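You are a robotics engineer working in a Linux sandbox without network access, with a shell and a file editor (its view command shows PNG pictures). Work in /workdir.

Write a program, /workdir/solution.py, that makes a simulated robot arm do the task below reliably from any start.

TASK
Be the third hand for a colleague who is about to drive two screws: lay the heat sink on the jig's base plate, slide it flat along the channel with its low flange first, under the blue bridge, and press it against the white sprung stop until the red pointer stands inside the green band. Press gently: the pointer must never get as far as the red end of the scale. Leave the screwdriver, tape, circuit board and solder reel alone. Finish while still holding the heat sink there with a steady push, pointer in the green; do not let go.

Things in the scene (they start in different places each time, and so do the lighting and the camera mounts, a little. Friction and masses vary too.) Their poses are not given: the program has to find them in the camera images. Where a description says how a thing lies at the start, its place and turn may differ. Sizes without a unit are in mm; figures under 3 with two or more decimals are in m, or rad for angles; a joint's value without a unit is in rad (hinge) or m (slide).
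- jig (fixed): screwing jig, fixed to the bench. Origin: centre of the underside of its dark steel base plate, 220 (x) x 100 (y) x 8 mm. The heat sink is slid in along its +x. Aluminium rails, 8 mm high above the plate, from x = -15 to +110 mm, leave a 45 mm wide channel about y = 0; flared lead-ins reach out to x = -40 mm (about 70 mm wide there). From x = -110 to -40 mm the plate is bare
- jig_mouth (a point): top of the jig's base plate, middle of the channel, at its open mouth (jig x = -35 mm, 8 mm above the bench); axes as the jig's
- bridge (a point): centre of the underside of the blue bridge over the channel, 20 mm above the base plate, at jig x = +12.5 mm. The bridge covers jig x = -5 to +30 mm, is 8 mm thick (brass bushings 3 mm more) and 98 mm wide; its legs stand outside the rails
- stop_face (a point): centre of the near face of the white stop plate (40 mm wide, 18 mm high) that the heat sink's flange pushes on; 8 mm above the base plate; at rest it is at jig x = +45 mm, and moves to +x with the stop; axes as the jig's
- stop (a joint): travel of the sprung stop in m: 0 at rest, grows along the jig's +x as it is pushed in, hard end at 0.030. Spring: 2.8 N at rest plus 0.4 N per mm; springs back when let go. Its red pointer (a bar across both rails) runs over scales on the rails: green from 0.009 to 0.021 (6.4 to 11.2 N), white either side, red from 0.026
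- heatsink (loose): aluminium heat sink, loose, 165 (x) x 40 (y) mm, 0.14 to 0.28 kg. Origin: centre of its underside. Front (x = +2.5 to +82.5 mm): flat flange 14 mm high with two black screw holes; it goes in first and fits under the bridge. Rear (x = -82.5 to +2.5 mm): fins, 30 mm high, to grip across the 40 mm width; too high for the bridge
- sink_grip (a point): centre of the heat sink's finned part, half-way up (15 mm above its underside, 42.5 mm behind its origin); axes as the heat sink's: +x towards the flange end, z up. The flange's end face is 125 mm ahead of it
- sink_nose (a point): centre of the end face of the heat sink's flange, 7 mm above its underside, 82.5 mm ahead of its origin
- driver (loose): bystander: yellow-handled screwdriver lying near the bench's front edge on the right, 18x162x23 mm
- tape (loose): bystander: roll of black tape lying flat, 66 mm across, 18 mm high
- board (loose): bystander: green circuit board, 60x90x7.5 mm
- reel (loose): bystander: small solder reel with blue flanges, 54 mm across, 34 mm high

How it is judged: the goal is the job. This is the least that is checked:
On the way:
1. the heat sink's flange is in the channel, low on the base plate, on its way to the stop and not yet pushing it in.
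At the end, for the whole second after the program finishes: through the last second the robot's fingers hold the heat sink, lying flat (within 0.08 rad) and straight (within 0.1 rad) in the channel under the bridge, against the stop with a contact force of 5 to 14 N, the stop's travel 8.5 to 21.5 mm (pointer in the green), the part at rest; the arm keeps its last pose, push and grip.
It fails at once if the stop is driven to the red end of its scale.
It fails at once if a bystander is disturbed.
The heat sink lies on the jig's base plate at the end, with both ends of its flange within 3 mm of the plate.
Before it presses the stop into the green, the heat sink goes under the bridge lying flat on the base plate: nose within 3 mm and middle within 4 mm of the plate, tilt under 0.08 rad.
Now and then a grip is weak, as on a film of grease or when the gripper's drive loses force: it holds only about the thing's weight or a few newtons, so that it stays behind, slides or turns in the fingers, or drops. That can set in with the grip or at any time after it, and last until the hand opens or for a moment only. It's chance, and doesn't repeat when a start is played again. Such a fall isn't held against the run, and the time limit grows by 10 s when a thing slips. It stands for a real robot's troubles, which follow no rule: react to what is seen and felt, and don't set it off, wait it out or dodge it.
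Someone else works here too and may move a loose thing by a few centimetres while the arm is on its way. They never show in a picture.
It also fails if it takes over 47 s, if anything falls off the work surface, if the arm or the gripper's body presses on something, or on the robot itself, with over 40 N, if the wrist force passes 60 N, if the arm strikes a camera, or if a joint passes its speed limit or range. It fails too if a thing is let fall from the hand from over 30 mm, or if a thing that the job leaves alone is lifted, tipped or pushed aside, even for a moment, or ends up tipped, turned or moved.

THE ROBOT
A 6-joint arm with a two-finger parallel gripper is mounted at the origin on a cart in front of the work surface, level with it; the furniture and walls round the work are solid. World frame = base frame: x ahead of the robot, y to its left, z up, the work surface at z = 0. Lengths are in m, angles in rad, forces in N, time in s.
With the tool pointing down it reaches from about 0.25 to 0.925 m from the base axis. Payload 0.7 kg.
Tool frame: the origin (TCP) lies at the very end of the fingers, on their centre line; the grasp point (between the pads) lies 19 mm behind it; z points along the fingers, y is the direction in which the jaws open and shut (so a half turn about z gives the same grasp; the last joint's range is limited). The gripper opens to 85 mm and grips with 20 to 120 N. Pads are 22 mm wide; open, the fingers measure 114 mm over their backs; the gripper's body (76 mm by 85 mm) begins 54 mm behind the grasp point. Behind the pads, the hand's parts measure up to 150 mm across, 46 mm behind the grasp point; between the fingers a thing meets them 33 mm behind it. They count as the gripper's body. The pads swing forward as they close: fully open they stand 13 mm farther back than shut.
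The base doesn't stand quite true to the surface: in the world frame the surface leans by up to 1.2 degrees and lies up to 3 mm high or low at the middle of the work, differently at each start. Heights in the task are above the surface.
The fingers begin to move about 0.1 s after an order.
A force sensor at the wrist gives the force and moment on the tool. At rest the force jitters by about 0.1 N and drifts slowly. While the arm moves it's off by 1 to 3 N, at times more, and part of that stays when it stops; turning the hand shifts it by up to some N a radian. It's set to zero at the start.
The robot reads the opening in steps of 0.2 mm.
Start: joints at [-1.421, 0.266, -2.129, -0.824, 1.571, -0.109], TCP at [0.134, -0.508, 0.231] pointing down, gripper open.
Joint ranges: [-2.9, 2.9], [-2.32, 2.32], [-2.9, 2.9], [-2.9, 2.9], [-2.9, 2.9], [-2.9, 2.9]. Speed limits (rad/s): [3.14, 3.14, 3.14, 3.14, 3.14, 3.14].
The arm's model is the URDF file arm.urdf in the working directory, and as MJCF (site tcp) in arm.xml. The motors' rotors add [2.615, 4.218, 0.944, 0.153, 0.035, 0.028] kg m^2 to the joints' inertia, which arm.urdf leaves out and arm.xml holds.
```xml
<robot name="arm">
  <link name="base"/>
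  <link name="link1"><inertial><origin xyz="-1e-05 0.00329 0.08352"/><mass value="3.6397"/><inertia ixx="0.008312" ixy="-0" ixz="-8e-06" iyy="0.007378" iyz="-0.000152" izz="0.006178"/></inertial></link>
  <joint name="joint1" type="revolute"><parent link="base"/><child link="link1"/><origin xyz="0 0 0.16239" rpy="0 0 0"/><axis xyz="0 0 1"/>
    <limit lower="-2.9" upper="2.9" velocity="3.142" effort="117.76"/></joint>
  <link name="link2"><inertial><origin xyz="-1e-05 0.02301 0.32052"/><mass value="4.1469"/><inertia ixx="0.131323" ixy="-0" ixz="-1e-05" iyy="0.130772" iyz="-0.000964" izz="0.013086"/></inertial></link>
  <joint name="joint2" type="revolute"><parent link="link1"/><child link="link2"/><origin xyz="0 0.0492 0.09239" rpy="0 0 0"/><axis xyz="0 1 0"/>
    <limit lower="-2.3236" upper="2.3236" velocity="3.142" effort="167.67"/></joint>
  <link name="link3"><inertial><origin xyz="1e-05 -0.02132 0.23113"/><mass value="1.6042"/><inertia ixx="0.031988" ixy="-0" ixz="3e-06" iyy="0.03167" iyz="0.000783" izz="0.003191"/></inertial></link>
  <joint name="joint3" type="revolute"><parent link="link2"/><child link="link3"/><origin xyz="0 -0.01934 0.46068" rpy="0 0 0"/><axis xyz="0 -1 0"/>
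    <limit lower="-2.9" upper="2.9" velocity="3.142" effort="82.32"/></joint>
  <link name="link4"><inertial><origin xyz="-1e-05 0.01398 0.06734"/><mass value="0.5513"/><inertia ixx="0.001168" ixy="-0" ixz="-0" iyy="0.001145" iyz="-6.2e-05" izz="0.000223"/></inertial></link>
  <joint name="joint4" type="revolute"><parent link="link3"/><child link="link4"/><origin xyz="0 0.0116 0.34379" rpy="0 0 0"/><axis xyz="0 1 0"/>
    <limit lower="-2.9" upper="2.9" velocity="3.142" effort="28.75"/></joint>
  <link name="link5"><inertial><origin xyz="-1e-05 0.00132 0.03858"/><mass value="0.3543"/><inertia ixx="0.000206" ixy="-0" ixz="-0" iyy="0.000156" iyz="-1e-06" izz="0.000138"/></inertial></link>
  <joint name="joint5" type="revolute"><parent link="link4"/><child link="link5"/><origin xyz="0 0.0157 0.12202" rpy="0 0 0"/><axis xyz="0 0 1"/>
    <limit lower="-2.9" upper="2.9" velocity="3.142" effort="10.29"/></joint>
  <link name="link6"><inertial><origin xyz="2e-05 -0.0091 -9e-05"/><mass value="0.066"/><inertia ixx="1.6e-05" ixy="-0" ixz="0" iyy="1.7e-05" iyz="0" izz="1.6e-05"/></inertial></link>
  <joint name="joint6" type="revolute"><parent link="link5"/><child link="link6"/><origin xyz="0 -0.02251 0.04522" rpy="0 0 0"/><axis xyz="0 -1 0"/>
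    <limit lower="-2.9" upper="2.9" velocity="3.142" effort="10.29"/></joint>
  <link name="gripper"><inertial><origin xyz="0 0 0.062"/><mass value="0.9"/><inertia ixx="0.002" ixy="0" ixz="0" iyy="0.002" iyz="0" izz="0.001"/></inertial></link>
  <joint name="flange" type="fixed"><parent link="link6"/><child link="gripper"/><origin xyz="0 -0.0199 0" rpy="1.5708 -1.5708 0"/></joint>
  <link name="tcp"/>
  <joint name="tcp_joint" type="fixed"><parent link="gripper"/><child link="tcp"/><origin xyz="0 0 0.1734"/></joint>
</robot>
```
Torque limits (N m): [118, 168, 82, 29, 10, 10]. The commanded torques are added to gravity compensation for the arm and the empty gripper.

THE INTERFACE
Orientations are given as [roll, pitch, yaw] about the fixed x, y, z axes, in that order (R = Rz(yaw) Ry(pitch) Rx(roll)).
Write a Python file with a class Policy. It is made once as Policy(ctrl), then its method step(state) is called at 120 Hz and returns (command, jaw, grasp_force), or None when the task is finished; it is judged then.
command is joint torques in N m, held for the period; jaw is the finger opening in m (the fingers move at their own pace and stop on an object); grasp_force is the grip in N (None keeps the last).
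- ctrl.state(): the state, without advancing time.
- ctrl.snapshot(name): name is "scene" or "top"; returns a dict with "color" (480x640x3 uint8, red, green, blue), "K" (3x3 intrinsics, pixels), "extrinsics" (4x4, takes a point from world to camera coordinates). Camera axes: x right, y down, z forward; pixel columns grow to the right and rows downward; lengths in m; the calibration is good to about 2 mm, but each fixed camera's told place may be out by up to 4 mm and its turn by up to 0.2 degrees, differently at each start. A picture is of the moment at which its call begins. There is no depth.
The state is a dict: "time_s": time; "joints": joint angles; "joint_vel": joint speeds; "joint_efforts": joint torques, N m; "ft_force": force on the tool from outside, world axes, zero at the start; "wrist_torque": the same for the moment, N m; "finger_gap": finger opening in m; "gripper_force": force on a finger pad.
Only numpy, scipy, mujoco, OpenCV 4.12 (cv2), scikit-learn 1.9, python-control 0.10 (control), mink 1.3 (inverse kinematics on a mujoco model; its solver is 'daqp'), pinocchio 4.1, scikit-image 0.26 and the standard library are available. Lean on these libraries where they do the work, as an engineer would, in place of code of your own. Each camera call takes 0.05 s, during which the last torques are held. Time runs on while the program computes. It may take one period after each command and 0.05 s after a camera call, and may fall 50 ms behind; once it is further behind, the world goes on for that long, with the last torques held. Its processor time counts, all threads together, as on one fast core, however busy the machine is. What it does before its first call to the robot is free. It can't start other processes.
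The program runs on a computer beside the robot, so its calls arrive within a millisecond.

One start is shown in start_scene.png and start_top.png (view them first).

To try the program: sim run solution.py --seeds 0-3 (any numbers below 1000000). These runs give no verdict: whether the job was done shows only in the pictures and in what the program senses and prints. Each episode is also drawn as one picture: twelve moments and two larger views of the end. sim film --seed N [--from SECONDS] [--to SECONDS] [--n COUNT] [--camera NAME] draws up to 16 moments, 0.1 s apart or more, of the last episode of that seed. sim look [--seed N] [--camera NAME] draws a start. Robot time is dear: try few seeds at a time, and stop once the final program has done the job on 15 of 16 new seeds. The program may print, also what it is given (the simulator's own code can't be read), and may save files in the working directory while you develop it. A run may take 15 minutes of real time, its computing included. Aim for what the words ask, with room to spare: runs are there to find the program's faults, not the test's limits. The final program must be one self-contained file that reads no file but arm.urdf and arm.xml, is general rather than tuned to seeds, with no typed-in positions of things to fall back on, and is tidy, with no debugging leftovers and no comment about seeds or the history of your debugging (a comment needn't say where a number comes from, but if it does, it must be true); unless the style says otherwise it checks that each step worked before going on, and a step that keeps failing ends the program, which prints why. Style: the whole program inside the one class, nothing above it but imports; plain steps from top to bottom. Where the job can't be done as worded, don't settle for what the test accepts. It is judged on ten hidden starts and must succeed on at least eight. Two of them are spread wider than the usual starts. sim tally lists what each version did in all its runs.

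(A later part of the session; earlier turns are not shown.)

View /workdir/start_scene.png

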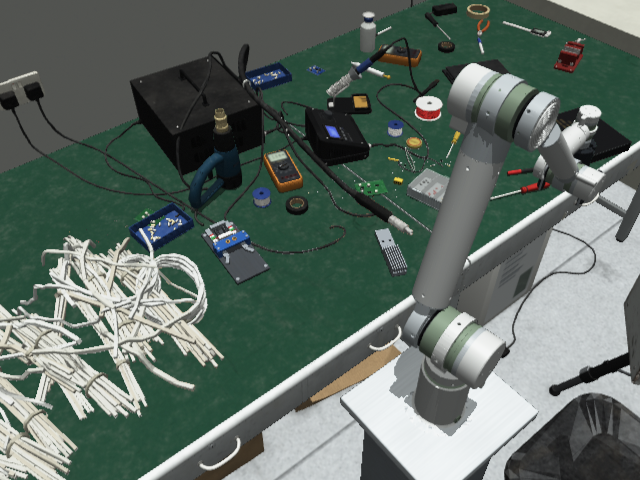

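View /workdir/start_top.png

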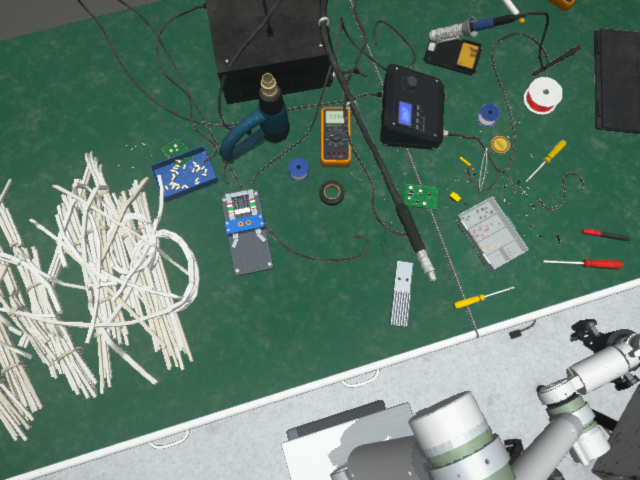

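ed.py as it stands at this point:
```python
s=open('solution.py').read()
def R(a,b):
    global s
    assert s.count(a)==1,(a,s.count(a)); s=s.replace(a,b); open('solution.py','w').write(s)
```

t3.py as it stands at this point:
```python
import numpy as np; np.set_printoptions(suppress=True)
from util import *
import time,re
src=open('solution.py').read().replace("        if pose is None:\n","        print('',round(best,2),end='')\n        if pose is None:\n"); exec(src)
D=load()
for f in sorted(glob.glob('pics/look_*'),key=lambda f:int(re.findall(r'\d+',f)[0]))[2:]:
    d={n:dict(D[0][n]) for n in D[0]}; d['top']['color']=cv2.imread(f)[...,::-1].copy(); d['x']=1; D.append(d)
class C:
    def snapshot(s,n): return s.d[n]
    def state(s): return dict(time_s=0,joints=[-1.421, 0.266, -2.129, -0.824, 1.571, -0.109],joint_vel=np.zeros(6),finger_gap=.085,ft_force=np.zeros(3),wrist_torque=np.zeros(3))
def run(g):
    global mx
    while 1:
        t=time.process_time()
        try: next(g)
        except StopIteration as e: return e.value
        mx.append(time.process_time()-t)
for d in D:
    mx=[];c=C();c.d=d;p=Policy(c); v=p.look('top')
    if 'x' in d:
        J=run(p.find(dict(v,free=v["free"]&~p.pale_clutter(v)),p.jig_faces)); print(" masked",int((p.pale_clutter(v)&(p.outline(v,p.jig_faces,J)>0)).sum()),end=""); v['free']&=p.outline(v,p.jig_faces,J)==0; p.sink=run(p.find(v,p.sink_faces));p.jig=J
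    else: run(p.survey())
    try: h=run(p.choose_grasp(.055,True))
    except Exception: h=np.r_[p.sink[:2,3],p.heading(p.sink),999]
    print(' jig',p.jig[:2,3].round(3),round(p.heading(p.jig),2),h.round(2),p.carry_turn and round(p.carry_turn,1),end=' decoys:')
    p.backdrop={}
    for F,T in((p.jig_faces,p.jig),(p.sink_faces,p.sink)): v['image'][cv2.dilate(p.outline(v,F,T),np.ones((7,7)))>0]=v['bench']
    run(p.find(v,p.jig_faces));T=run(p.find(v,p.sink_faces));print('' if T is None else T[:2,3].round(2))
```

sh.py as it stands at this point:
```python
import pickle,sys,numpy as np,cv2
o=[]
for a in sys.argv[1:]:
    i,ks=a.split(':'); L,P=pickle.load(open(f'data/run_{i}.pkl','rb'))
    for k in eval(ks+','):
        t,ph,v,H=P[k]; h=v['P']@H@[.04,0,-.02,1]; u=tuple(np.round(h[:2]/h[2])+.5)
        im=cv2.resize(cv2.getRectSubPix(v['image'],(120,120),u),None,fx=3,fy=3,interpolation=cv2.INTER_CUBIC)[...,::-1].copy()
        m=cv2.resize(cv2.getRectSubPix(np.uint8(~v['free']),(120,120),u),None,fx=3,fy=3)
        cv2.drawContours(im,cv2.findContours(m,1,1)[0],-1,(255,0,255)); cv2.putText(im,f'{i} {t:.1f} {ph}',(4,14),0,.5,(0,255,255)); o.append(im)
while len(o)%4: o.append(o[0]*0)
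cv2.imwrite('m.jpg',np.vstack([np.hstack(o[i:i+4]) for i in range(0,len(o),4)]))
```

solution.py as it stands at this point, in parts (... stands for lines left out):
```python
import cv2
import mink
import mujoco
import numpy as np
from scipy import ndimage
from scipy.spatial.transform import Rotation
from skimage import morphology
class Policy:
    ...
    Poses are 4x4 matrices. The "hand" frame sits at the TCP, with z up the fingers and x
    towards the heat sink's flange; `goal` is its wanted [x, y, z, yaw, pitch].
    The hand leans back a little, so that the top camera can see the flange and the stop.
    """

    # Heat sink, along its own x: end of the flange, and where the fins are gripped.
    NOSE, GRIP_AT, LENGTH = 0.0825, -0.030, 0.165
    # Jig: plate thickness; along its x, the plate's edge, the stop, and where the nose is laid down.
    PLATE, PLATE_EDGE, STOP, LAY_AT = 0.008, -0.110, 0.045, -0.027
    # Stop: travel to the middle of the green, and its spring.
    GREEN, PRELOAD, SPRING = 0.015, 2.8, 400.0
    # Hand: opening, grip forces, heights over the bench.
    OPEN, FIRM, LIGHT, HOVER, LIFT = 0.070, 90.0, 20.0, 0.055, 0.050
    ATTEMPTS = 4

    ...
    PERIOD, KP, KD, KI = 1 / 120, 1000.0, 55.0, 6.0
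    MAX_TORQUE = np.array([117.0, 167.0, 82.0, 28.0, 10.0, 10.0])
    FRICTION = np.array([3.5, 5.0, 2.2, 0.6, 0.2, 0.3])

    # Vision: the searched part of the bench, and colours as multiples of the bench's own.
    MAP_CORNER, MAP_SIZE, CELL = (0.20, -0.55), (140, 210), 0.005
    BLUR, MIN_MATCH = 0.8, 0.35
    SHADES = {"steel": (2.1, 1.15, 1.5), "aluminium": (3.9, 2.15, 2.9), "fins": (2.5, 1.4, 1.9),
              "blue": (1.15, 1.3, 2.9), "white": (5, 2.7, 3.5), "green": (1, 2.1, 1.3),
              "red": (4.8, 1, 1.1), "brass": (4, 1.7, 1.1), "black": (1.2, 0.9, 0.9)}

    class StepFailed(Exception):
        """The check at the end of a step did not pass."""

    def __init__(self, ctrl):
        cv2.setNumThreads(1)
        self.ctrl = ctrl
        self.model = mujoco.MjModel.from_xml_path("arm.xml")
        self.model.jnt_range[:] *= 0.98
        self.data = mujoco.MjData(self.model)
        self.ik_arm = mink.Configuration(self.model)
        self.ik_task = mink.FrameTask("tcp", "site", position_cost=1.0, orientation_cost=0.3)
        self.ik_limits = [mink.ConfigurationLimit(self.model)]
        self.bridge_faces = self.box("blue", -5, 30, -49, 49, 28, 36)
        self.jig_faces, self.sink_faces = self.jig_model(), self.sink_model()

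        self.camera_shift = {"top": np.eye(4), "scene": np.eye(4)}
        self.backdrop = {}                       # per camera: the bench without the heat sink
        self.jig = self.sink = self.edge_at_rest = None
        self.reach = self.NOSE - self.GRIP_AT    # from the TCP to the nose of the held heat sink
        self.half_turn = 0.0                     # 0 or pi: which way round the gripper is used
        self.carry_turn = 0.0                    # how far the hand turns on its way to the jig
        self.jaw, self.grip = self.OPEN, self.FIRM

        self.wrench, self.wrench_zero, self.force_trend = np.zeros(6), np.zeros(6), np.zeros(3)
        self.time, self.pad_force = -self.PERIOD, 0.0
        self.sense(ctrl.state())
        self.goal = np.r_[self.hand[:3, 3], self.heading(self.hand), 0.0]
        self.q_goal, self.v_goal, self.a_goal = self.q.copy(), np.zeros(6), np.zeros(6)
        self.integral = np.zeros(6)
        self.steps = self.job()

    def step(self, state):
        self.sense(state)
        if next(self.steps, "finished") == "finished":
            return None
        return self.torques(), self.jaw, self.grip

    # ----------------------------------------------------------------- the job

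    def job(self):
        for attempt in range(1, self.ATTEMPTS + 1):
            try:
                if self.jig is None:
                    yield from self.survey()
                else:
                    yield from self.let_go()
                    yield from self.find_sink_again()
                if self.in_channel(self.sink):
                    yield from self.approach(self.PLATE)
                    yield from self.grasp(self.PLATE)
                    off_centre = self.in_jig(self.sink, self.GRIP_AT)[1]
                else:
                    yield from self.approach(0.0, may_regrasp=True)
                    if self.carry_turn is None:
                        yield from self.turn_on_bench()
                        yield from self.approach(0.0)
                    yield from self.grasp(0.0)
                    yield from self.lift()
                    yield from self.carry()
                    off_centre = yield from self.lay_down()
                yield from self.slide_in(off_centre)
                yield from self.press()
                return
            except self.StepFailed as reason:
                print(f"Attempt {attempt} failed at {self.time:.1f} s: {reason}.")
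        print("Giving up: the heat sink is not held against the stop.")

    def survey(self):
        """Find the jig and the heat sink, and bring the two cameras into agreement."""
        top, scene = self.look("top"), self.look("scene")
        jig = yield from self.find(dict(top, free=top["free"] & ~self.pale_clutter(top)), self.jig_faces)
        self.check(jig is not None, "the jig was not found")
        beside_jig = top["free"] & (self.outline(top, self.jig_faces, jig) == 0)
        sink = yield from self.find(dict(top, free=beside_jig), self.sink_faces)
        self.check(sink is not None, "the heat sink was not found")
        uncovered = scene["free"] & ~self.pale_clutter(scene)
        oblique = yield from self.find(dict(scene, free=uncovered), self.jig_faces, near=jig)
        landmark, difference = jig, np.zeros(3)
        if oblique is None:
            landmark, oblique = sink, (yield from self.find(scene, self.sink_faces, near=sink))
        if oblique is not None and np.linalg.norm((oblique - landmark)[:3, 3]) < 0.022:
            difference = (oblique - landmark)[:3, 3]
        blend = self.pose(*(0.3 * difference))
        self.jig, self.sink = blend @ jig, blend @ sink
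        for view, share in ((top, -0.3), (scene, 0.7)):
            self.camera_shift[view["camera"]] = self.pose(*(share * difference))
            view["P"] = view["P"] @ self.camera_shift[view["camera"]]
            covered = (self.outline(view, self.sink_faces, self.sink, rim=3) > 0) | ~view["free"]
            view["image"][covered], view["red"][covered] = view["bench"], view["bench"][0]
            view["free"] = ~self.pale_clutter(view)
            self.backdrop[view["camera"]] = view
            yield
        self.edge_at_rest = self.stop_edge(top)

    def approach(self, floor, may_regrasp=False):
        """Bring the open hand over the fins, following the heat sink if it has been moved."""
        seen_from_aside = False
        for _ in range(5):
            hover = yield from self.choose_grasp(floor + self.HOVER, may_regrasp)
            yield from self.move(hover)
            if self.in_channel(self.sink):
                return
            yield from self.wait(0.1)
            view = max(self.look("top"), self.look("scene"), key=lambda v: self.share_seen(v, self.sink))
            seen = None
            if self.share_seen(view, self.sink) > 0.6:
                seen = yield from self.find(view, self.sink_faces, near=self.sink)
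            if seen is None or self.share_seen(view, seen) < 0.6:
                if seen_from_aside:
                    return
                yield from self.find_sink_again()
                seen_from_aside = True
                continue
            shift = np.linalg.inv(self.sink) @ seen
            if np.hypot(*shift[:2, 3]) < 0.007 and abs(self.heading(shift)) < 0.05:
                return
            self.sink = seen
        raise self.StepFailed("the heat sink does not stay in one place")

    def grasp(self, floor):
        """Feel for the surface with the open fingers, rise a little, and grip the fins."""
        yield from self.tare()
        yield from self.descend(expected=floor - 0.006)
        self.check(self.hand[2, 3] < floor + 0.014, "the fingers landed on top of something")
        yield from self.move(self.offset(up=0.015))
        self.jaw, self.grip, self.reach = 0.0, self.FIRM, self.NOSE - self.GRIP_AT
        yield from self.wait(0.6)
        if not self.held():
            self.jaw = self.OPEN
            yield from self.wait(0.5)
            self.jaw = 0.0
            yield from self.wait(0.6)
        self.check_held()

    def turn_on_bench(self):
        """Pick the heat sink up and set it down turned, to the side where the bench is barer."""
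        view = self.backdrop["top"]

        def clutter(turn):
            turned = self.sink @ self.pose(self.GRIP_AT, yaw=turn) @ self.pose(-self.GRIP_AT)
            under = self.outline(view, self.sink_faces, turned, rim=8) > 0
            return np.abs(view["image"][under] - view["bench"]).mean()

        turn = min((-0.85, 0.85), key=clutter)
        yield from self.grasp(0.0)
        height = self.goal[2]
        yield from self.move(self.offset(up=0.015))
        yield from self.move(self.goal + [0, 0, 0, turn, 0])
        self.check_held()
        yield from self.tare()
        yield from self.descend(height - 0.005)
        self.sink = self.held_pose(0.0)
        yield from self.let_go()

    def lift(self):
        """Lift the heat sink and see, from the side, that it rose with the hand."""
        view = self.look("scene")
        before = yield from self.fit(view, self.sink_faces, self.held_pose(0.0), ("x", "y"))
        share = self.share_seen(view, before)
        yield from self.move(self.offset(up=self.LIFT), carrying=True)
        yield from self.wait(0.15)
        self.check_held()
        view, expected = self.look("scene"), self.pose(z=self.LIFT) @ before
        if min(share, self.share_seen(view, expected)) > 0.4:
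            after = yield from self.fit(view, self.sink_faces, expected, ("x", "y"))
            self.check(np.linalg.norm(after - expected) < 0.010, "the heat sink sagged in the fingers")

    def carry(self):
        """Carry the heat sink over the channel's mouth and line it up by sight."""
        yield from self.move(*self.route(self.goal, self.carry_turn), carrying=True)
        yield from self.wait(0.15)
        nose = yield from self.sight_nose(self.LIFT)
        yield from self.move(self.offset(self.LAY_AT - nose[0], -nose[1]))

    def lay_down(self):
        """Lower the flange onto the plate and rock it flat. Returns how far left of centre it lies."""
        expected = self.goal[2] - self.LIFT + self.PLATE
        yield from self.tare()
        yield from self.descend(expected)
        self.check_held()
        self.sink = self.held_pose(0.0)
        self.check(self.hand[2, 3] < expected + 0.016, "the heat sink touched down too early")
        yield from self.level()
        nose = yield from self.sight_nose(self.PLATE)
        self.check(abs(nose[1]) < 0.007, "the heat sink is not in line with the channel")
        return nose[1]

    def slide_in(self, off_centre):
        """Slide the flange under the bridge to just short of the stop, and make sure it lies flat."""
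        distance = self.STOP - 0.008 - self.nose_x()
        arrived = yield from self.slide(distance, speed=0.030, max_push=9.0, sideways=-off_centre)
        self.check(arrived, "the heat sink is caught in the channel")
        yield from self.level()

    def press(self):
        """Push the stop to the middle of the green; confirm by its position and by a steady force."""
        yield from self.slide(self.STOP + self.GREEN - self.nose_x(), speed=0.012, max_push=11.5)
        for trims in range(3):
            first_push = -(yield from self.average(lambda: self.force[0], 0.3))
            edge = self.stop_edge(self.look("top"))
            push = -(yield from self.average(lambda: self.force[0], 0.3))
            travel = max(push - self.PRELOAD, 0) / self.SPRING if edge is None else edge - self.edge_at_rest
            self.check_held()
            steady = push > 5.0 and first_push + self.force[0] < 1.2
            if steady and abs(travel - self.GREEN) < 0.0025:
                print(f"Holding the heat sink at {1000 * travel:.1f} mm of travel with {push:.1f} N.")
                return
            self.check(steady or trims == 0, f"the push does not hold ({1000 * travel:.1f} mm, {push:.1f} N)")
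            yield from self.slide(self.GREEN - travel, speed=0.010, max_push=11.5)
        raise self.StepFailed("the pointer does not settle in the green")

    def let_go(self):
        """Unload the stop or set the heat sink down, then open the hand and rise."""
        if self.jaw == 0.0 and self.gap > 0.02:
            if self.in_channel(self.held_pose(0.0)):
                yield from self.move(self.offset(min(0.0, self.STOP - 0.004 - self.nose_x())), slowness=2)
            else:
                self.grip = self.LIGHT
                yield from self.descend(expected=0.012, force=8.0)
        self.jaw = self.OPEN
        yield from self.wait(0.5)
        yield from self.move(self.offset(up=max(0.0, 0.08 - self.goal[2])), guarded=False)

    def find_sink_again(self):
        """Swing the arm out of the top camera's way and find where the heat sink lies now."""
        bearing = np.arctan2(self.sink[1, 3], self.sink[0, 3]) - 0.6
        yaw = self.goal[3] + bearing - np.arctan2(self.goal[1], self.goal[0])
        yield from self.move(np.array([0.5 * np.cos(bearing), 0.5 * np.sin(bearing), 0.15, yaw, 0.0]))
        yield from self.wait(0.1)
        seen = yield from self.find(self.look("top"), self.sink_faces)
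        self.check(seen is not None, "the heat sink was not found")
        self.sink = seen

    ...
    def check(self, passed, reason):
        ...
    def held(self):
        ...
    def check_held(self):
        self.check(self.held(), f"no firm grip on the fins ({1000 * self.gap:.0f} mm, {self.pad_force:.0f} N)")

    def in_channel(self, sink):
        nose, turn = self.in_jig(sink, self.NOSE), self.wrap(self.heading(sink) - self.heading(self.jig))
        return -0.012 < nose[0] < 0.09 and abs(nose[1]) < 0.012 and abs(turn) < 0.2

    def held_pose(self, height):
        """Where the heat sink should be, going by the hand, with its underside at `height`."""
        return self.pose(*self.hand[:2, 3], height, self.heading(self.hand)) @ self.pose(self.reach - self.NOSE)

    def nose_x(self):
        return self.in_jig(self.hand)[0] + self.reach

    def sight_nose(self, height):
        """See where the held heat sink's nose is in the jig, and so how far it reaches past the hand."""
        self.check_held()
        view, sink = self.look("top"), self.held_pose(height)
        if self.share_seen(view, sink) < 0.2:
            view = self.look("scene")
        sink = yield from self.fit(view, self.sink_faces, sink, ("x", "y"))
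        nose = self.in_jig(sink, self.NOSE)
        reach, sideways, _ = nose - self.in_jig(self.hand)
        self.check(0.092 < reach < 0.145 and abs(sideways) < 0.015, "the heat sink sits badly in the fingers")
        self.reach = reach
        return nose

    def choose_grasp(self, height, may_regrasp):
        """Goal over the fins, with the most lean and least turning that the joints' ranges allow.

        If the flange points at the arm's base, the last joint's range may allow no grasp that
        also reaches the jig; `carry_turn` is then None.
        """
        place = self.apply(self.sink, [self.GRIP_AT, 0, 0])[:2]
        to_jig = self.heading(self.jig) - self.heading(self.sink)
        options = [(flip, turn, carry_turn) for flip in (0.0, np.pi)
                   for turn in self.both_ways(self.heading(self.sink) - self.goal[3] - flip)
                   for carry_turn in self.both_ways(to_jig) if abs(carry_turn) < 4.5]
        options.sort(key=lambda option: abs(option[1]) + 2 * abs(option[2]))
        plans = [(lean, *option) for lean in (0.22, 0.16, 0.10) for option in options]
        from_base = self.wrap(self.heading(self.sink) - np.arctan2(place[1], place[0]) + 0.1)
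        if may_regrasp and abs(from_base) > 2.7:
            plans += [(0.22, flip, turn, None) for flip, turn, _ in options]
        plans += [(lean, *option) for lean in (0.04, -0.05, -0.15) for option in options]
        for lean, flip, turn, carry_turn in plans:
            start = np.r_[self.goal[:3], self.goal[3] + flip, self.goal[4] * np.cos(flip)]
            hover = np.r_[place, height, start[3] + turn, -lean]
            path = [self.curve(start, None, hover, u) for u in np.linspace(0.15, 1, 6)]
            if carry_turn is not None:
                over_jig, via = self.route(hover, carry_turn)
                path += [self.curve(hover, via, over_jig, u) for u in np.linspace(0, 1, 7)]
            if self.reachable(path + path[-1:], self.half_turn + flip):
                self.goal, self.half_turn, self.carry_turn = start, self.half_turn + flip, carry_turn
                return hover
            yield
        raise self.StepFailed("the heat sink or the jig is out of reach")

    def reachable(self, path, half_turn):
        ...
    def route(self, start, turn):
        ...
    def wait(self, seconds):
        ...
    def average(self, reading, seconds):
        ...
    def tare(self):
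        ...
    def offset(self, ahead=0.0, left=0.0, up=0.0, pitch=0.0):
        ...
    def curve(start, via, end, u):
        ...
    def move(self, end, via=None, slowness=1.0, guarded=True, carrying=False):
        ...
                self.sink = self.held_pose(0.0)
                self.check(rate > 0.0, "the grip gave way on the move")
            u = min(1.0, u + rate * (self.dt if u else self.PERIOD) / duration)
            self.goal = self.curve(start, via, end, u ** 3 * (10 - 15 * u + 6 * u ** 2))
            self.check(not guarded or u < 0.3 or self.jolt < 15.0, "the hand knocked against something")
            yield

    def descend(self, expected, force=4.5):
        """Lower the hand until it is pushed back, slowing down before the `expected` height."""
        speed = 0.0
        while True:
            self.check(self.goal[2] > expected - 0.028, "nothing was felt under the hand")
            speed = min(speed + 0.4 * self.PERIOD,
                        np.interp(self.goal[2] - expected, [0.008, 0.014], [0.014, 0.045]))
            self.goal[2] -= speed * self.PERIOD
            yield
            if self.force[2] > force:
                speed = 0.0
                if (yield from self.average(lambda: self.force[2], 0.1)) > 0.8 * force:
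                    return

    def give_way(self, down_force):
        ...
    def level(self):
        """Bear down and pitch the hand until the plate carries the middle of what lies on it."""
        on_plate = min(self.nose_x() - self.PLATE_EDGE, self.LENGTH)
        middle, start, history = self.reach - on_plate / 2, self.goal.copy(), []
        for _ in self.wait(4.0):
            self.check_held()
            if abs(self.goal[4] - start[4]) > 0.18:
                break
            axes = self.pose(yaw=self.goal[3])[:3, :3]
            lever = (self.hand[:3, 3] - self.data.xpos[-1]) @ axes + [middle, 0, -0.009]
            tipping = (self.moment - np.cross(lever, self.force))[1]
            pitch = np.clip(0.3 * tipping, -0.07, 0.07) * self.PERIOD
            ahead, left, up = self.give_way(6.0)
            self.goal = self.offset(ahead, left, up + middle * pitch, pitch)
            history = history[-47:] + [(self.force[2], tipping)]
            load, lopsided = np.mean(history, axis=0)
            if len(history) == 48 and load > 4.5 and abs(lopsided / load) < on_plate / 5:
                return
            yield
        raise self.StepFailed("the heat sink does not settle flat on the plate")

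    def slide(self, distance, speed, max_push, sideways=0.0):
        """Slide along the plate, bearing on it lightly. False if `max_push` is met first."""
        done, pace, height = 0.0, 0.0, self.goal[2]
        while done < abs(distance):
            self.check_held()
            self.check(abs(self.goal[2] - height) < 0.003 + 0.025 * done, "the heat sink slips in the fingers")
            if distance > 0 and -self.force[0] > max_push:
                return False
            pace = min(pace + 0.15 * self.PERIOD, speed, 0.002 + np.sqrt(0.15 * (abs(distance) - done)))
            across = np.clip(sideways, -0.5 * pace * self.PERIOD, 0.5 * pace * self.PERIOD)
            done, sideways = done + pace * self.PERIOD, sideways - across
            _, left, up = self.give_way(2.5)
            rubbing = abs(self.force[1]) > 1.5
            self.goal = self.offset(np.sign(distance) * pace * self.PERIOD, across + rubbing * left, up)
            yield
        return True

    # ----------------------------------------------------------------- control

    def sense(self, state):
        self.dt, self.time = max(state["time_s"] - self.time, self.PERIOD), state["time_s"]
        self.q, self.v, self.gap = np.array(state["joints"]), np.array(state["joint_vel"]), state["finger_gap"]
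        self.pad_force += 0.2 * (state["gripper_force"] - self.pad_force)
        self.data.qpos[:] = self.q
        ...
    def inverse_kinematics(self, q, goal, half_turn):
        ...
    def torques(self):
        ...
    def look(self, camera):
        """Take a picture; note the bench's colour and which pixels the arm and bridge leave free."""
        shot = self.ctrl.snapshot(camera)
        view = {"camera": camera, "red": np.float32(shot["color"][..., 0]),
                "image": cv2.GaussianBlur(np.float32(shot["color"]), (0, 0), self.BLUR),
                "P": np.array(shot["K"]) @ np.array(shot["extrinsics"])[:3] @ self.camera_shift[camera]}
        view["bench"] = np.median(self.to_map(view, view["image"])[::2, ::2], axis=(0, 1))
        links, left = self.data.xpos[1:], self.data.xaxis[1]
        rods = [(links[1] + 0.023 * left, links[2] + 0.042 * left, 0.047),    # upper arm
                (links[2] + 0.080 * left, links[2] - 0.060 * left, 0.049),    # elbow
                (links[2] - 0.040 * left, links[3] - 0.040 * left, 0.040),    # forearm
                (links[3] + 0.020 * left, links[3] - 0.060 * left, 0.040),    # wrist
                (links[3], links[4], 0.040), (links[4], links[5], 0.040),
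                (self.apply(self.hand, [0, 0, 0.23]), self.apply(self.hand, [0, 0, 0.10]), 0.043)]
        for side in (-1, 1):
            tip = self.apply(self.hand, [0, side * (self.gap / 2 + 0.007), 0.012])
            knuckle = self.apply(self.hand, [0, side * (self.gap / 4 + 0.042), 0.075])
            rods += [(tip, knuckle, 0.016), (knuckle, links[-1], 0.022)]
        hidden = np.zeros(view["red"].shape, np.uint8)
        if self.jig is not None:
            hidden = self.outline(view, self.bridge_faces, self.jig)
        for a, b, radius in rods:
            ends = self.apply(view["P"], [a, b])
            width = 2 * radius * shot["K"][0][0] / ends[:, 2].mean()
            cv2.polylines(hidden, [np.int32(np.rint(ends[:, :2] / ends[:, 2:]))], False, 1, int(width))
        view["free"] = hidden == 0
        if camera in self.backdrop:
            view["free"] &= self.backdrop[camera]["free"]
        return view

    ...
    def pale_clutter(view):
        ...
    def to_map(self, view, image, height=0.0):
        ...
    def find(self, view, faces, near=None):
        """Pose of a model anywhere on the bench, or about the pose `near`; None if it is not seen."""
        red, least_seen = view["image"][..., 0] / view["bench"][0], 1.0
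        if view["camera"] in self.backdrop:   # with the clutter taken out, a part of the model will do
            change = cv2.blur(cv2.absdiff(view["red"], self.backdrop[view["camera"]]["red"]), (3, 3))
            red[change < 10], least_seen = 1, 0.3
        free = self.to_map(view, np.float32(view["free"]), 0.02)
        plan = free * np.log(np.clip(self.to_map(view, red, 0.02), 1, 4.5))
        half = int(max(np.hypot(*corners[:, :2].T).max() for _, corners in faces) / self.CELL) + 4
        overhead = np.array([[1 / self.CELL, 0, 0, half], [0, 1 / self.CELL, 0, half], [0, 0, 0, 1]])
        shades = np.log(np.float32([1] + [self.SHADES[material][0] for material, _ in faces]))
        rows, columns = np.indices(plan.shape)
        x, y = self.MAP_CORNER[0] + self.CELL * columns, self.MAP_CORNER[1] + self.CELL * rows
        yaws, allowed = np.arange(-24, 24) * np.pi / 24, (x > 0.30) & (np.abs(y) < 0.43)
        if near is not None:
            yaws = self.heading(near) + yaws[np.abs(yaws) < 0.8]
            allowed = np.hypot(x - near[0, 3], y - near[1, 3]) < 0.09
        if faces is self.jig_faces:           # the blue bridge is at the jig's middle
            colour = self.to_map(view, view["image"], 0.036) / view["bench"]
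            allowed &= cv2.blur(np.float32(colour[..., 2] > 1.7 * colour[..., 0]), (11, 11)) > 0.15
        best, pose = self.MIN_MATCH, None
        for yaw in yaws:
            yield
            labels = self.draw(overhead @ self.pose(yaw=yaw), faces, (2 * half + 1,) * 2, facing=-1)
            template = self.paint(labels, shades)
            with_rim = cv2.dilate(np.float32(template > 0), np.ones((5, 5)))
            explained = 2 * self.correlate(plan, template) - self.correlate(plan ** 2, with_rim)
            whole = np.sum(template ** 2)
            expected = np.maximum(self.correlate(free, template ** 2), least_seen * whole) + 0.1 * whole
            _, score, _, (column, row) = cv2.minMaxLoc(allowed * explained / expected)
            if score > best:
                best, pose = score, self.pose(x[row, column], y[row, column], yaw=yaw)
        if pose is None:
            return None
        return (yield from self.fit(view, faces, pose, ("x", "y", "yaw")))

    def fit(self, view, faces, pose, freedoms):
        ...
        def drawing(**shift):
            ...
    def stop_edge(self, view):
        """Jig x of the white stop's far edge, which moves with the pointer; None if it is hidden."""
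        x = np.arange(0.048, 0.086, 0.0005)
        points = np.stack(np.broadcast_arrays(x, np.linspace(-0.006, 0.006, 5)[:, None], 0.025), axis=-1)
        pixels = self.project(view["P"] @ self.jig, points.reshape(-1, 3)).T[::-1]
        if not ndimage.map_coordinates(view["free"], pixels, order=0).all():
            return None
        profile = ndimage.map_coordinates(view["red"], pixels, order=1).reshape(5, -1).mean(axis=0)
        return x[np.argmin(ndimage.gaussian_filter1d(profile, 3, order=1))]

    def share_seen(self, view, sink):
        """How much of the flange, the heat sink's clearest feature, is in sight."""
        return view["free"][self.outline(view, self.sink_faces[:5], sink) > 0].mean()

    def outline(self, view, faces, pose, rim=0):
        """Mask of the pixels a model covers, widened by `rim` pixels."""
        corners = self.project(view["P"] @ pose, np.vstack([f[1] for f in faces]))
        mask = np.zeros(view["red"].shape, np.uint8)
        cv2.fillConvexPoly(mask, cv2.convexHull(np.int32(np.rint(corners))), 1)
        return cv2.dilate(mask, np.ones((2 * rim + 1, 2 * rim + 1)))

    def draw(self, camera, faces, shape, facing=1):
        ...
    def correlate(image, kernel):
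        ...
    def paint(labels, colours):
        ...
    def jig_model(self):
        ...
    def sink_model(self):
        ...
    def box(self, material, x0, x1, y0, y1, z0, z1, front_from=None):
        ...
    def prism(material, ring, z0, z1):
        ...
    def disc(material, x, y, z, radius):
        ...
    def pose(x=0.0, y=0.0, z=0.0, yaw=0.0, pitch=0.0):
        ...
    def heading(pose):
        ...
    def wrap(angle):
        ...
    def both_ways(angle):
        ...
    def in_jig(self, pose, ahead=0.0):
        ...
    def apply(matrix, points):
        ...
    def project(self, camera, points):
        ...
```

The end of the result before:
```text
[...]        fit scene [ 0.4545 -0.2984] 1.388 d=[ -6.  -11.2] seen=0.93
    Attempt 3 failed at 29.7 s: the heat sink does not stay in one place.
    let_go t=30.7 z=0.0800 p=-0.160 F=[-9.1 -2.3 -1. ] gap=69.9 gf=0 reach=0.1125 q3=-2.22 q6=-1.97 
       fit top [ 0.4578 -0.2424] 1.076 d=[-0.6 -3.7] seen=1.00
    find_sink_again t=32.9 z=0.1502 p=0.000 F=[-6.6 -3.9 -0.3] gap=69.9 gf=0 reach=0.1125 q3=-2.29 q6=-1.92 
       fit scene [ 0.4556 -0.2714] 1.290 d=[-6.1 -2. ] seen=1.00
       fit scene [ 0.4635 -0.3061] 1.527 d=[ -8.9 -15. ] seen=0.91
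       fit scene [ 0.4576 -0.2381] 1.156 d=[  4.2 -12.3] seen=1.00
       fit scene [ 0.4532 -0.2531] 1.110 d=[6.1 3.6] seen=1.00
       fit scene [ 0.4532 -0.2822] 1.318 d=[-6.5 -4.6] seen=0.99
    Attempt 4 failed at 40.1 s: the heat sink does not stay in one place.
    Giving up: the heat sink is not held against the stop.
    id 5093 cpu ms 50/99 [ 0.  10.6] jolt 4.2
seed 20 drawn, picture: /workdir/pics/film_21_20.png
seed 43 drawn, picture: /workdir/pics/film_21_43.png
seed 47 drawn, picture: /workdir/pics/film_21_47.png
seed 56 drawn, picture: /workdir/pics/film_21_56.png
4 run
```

```bash
cd /workdir; python sh.py 5093:1,2,3,5,7,9 1887:3,-3; sim film --seed 43 --from 9 --to 20 --n 4 --camera scene
```

View /workdir/m.jpg

```text
picture: /workdir/pics/part_0_43.png
```

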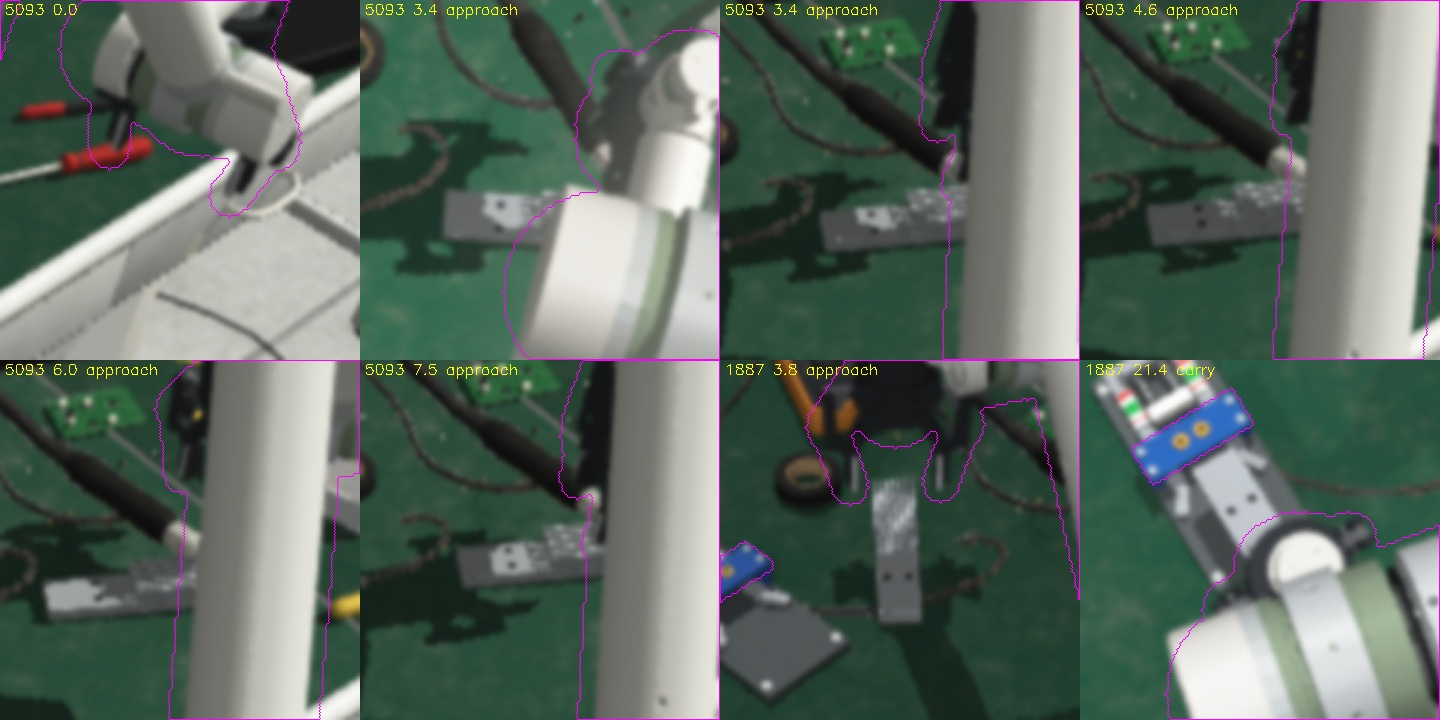

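```bash
cd /workdir; python - <<'E'
import ed
from ed import R
def B(a,b,new):
    s=ed.s; R(s[s.index(a):s.index(b)],new)
B('    def job(','    def survey(','''    def job(self):
        for attempt in range(1, self.ATTEMPTS + 1):
            try:
                if self.jig is None:
                    yield from self.survey()
                else:
                    yield from self.let_go()
                    yield from self.find_sink_again()
                if self.in_channel(self.sink):
                    yield from self.hover(self.PLATE)
                    yield from self.grasp(self.PLATE)
                else:
                    yield from self.approach(must_confirm=attempt == 1)
                    if self.carry_turn is None:
                        yield from self.turn_on_bench()
                        yield from self.approach(must_confirm=False)
                    yield from self.grasp(0.0)
                    yield from self.lift()
                    yield from self.carry()
                    yield from self.lay_down()
                yield from self.slide_in()
                yield from self.press()
                return
            except self.StepFailed as reason:
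                print(f"Attempt {attempt} failed at {self.time:.1f} s: {reason}.")
        print("Giving up: the heat sink is not held against the stop.")

''')
B('            covered = (self.outline','    def grasp(','''            covered = (self.outline(view, self.sink_faces, self.sink, rim=3) > 0) | ~view["free"]
            view["raw"][covered] = view["image"][covered] = view["bench"]
            view["free"] = ~self.pale_clutter(view)
            self.backdrop[view["camera"]] = view
            yield
        self.edge_at_rest = self.stop_edge(top)

    def approach(self, must_confirm):
        """Bring the open hand over the fins, following the heat sink if it has been moved."""
        for _ in range(3):
            yield from self.hover(0.0)
            views = [self.shadowless(self.look(camera)) for camera in ("top", "scene")]
            view = max(views, key=lambda v: self.share_seen(v, self.sink))
            seen = None
            if self.share_seen(view, self.sink) > 0.35:
                seen = yield from self.find(view, self.sink_shape, near=self.sink)
            if seen is None or self.share_seen(view, seen) < 0.35:
                if not must_confirm:
                    return
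                break
            shift = np.linalg.inv(self.sink) @ seen
            if np.hypot(*shift[:2, 3]) < 0.007 and abs(self.heading(shift)) < 0.06:
                return
            self.sink = seen
            if not must_confirm:
                break
        yield from self.find_sink_again()
        yield from self.hover(0.0)

    def hover(self, floor):
        goal = yield from self.choose_grasp(floor + self.HOVER)
        yield from self.move(goal)
        yield from self.wait(0.1)

''')
R('def choose_grasp(self, height, may_regrasp)','def choose_grasp(self, height)')
R('if may_regrasp and abs(from_base)','if abs(from_base)')
R("self.jaw, self.grip, self.reach = 0.0, self.FIRM, self.NOSE - self.GRIP_AT","self.jaw, self.grip = 0.0, self.FIRM")
B('    def lift(','    def find_sink_again(','''    def lift(self):
        """Lift the heat sink and see, from the side, that it rose with the hand."""
        first, before = self.shadowless(self.look("scene")), self.held_pose(0.0)
        yield from self.move(self.offset(up=self.LIFT), carrying=True)
        yield from self.wait(0.1)
        second, rise = self.shadowless(self.look("scene")), self.pose(z=self.LIFT)
        if min(self.share_seen(first, before), self.share_seen(second, rise @ before)) > 0.4:
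            expected = rise @ (yield from self.fit(first, self.sink_shape, before, ("x", "y")))
            after = yield from self.fit(second, self.sink_shape, expected, ("x", "y"))
            self.check(np.linalg.norm(after - expected) < 0.010, "the heat sink sagged in the fingers")
        self.check_held()

    def carry(self):
        """Carry the heat sink to the channel's mouth."""
        self.check(self.carry_turn is not None, "the wrist cannot turn the heat sink to the jig")
        yield from self.move(*self.route(self.goal, self.carry_turn), carrying=True)
        yield from self.wait(0.1)
        self.sink = self.held_pose(0.0)
        self.check_held()

    def lay_down(self):
        """Lower the flange onto the plate and rock it flat."""
        expected = self.goal[2] - self.LIFT + self.PLATE
        yield from self.tare()
        yield from self.descend(expected)
        self.check(self.hand[2, 3] < expected + 0.016, "the heat sink touched down too early")
        yield from self.level()

    def slide_in(self):
        """Slide the flange through the lead-ins and under the bridge, to just short of the stop."""
        for x, speed in ((self.CHANNEL + 0.005, 0.018), (self.STOP - 0.012, 0.030)):
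            arrived = yield from self.slide(max(x - self.nose_x(), 0.0), speed, max_push=9.0)
            self.check(arrived, "the heat sink is caught in the channel")
        yield from self.level()

    def press(self):
        """Push the stop to the middle of the green; confirm by sight and by a steady force."""
        far_end = self.STOP + self.GREEN + 0.010
        unresisted = yield from self.slide(far_end - self.nose_x(), speed=0.012, max_push=7.5)
        self.check(not unresisted, "the push on the stop does not build up")
        for _ in range(4):
            push = -(yield from self.average(lambda: self.force[0], 0.3))
            travel = (push - self.PRELOAD) / self.SPRING
            edge = self.stop_edge(self.look("top"))
            if edge is not None:
                felt, travel = travel, edge - self.edge_at_rest
                self.check(abs(travel - felt) < 0.009, "the force does not match the stop's travel")
            self.check(travel > 0.004, "the stop has pushed the heat sink back")
            if abs(travel - self.GREEN) > 0.002:
                yield from self.slide(self.GREEN - travel, speed=0.010, max_push=12.0)
                continue
            later = -(yield from self.average(lambda: self.force[0], 0.3))
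            self.check_held()
            if abs(later - push) < 0.6 and abs(self.force[0] + push) < 1.0:
                print(f"Holding the heat sink at {1000 * travel:.1f} mm of travel with {later:.1f} N.")
                return
        raise self.StepFailed("the pointer does not settle in the green")

    def let_go(self):
        """Unload the stop or set the heat sink down, then open the hand and rise."""
        if self.jaw == 0.0 and self.gap > 0.02:
            if not self.in_channel(self.held_pose(0.0)):
                self.grip = self.LIGHT
                yield from self.descend(expected=0.012, force=7.0, top_speed=0.025)
            elif self.force[0] < -2.0:
                yield from self.move(self.offset(max(self.force[0] / self.SPRING, -0.025)), slowness=2)
        self.jaw = self.OPEN
        yield from self.wait(0.5)
        yield from self.move(self.offset(up=max(0.0, 0.07 - self.goal[2])), guarded=False)

''')
B('    def sight_nose(','    def choose_grasp(','')
R("        self.reach = self.NOSE - self.GRIP_AT    # from the TCP to the nose of the held heat sink\n","")
R("self.pose(self.reach - self.NOSE)","self.pose(-self.GRIP_AT)")
R("self.in_jig(self.hand)[0] + self.reach","self.in_jig(self.held_pose(0.0), self.NOSE)[0]")
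R("self.reach - on_plate / 2","self.NOSE - self.GRIP_AT - on_plate / 2")
R('''    # Jig: plate thickness; along its x, the plate's edge, the stop, and where the nose is laid down.
    PLATE, PLATE_EDGE, STOP, LAY_AT = 0.008, -0.110, 0.045, -0.027''','''    # Jig: plate thickness; along its x, the plate's edge, where the nose is laid, the rails, the stop.
    PLATE, PLATE_EDGE, LAY_AT, CHANNEL, STOP = 0.008, -0.110, -0.040, -0.015, 0.045''')
R("def descend(self, expected, force=4.5)","def descend(self, expected, force=4.5, top_speed=0.035)")
R("[0.014, 0.045]","[0.014, top_speed]")
B('    def slide(','    # ----------------------------------------------------------------- control','''    def slide(self, distance, speed, max_push):
        """Slide along the plate, bearing on it lightly and steering off whatever rubs a side.

        Returns False if `max_push` is met before the distance is covered.
        """
        done, pace, sidestep, height = 0.0, 0.0, 0.0, self.goal[2]
        while done < abs(distance):
            self.check_held()
            self.check(abs(self.goal[2] - height) < 0.003 + 0.025 * done, "the heat sink slips in the fingers")
            if distance > 0 and -self.force[0] > max_push:
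                return False
            rubbing = abs(self.force[1]) > 1.2 and self.moment[2] * np.sign(self.force[1]) > 0.12
            if rubbing:
                sidestep = 0.0015 * np.sign(self.force[1])
            pace = min(pace + 0.15 * self.PERIOD, 0.008 if rubbing else speed,
                       0.002 + np.sqrt(0.15 * (abs(distance) - done)))
            left = np.clip(sidestep, -0.010 * self.PERIOD, 0.010 * self.PERIOD)
            done, sidestep = done + pace * self.PERIOD, sidestep - left
            self.goal = self.offset(np.sign(distance) * pace * self.PERIOD, left, self.give_way(2.5)[2])
            yield
        return True

''')
R('''        self.jig_faces, self.sink_faces = self.jig_model(), self.sink_model()
''','''        self.jig_faces, self.sink_faces = self.jig_model(), self.sink_model()
        self.sink_shape = [("grey", corners) for material, corners in self.sink_faces if material != "black"]
''')
R('"black": (1.2, 0.9, 0.9)}','"black": (1.2, 0.9, 0.9), "grey": (1.7, 1, 1.3)}')
B('        view = {"camera": camera','        view["bench"] = np.median','''        raw = np.float32(shot["color"])
        view = {"camera": camera, "raw": raw, "image": cv2.GaussianBlur(raw, (0, 0), self.BLUR),
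                "P": np.array(shot["K"]) @ np.array(shot["extrinsics"])[:3] @ self.camera_shift[camera],
                "behind": self.backdrop.get(camera)}
''')
R('hidden = np.zeros(view["red"].shape','hidden = np.zeros(raw.shape[:2]')
R('mask = np.zeros(view["red"].shape','mask = np.zeros(view["raw"].shape[:2]')
R('''        if camera in self.backdrop:
            view["free"] &= self.backdrop[camera]["free"]
        return view
''','''        if view["behind"]:
            view["free"] &= view["behind"]["free"]
        return view

    def shadowless(self, view):
        """The view with brightness divided out: metal stands out from the bench, but not from the jig."""
        raw = view["raw"] * (100 / (view["raw"][..., 1:2] + 1))
        return dict(view, raw=raw, image=cv2.GaussianBlur(raw, (0, 0), self.BLUR),
                    bench=view["bench"] * 100 / (view["bench"][1] + 1),
                    free=view["free"] & (self.outline(view, self.jig_faces, self.jig, rim=1) == 0),
                    behind=view["behind"] and self.shadowless(view["behind"]))
''')
R('if view["camera"] in self.backdrop:   # with','if view["behind"]:                    # with')
R('cv2.absdiff(view["red"], self.backdrop[view["camera"]]["red"])','np.abs(view["raw"][..., 0] - view["behind"]["raw"][..., 0])')
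R('''view["bench"]
        if view["camera"] in self.backdrop:
            behind = self.backdrop[view["camera"]]["image"][window]''','''view["behind"]["image"][window] if view["behind"] else view["bench"]''')
R('''ndimage.map_coordinates(view["red"], pixels, order=1).reshape(5, -1).mean(axis=0)
        return x[np.argmin(ndimage.gaussian_filter1d(profile, 3, order=1))]''','''ndimage.map_coordinates(view["raw"][..., 0], pixels, order=1).reshape(5, -1).mean(axis=0)
        return x[np.argmin(ndimage.gaussian_filter1d(np.log(profile + 10), 3, order=1))]''')
R('''        """How much of the flange, the heat sink's clearest feature, is in sight."""\n''','')
R("self.sink_faces[:5]","self.sink_faces")
R('''    def held_pose(self, height):
        """Where the heat sink should be, going by the hand, with its underside at `height`."""
        return self.pose(*self.hand[:2, 3], height, self.heading(self.hand))''','''    def held_pose(self):
        """The held heat sink's place over the bench, going by the hand."""
        return self.pose(*self.hand[:2, 3], yaw=self.heading(self.hand))''')
open('solution.py','w').write(ed.s.replace('held_pose(0.0)','held_pose()'))
d=open('devtail.txt').read()
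d=d.replace("reach={s.reach:.4f}","nose={(s.in_jig(s.held_pose(),s.NOSE)[:2]*1e3).round(1)}").replace("image=np.uint8(v['image'])","image=np.uint8(v['raw'])")
d=d.replace("if r is None:\n","if r is None or (s.time>46.5 and not hasattr(s,'sv')):\n            s.sv=1\n")
open('devtail.txt','w').write(d)
E
cat > t5.py <<'E'
# replay saved hover pictures through the shadowless search
exec(open('t3.py').read().split('for d in D:\n')[0])
import sys
for i in sys.argv[1:]:
    L,Pc=pickle.load(open(f'data/run_{i}.pkl','rb')); mx=[]; p=Policy(C())
    def mk(k):
        v=dict(Pc[k][2]); v['raw']=np.float32(v['image']); v['image']=v['raw'].copy(); v['bench']=np.median(p.to_map(v,v['image']),axis=(0,1)); v['behind']=p.backdrop.get(v['camera']); return v
    p.look=lambda c:mk(int(c=='scene')); run(p.survey()); print('\n',i,p.sink[:2,3].round(4),round(p.heading(p.sink),3))
    for k in range(2,min(len(Pc),14)):
        if Pc[k][1]=='approach':
            v=p.shadowless(mk(k)); T=run(p.find(v,p.sink_shape,near=p.sink))
            print('',v['camera'],None if T is None else (T[:2,3].round(4),float(round(p.heading(T),3)),float(round(p.share_seen(v,T),2))))
E
python t5.py 5093 1887 1128 7077 125 7120
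```

```text
Traceback (most recent call last):
  File "/workdir/t5.py", line 5, in <module>
    L,Pc=pickle.load(open(f'data/run_{i}.pkl','rb')); mx=[]; p=Policy(C())
                                                               ~~~~~~^^^^^
  File "<string>", line 66, in __init__
  File "<string>", line 460, in sense
KeyError: 'gripper_force'
```

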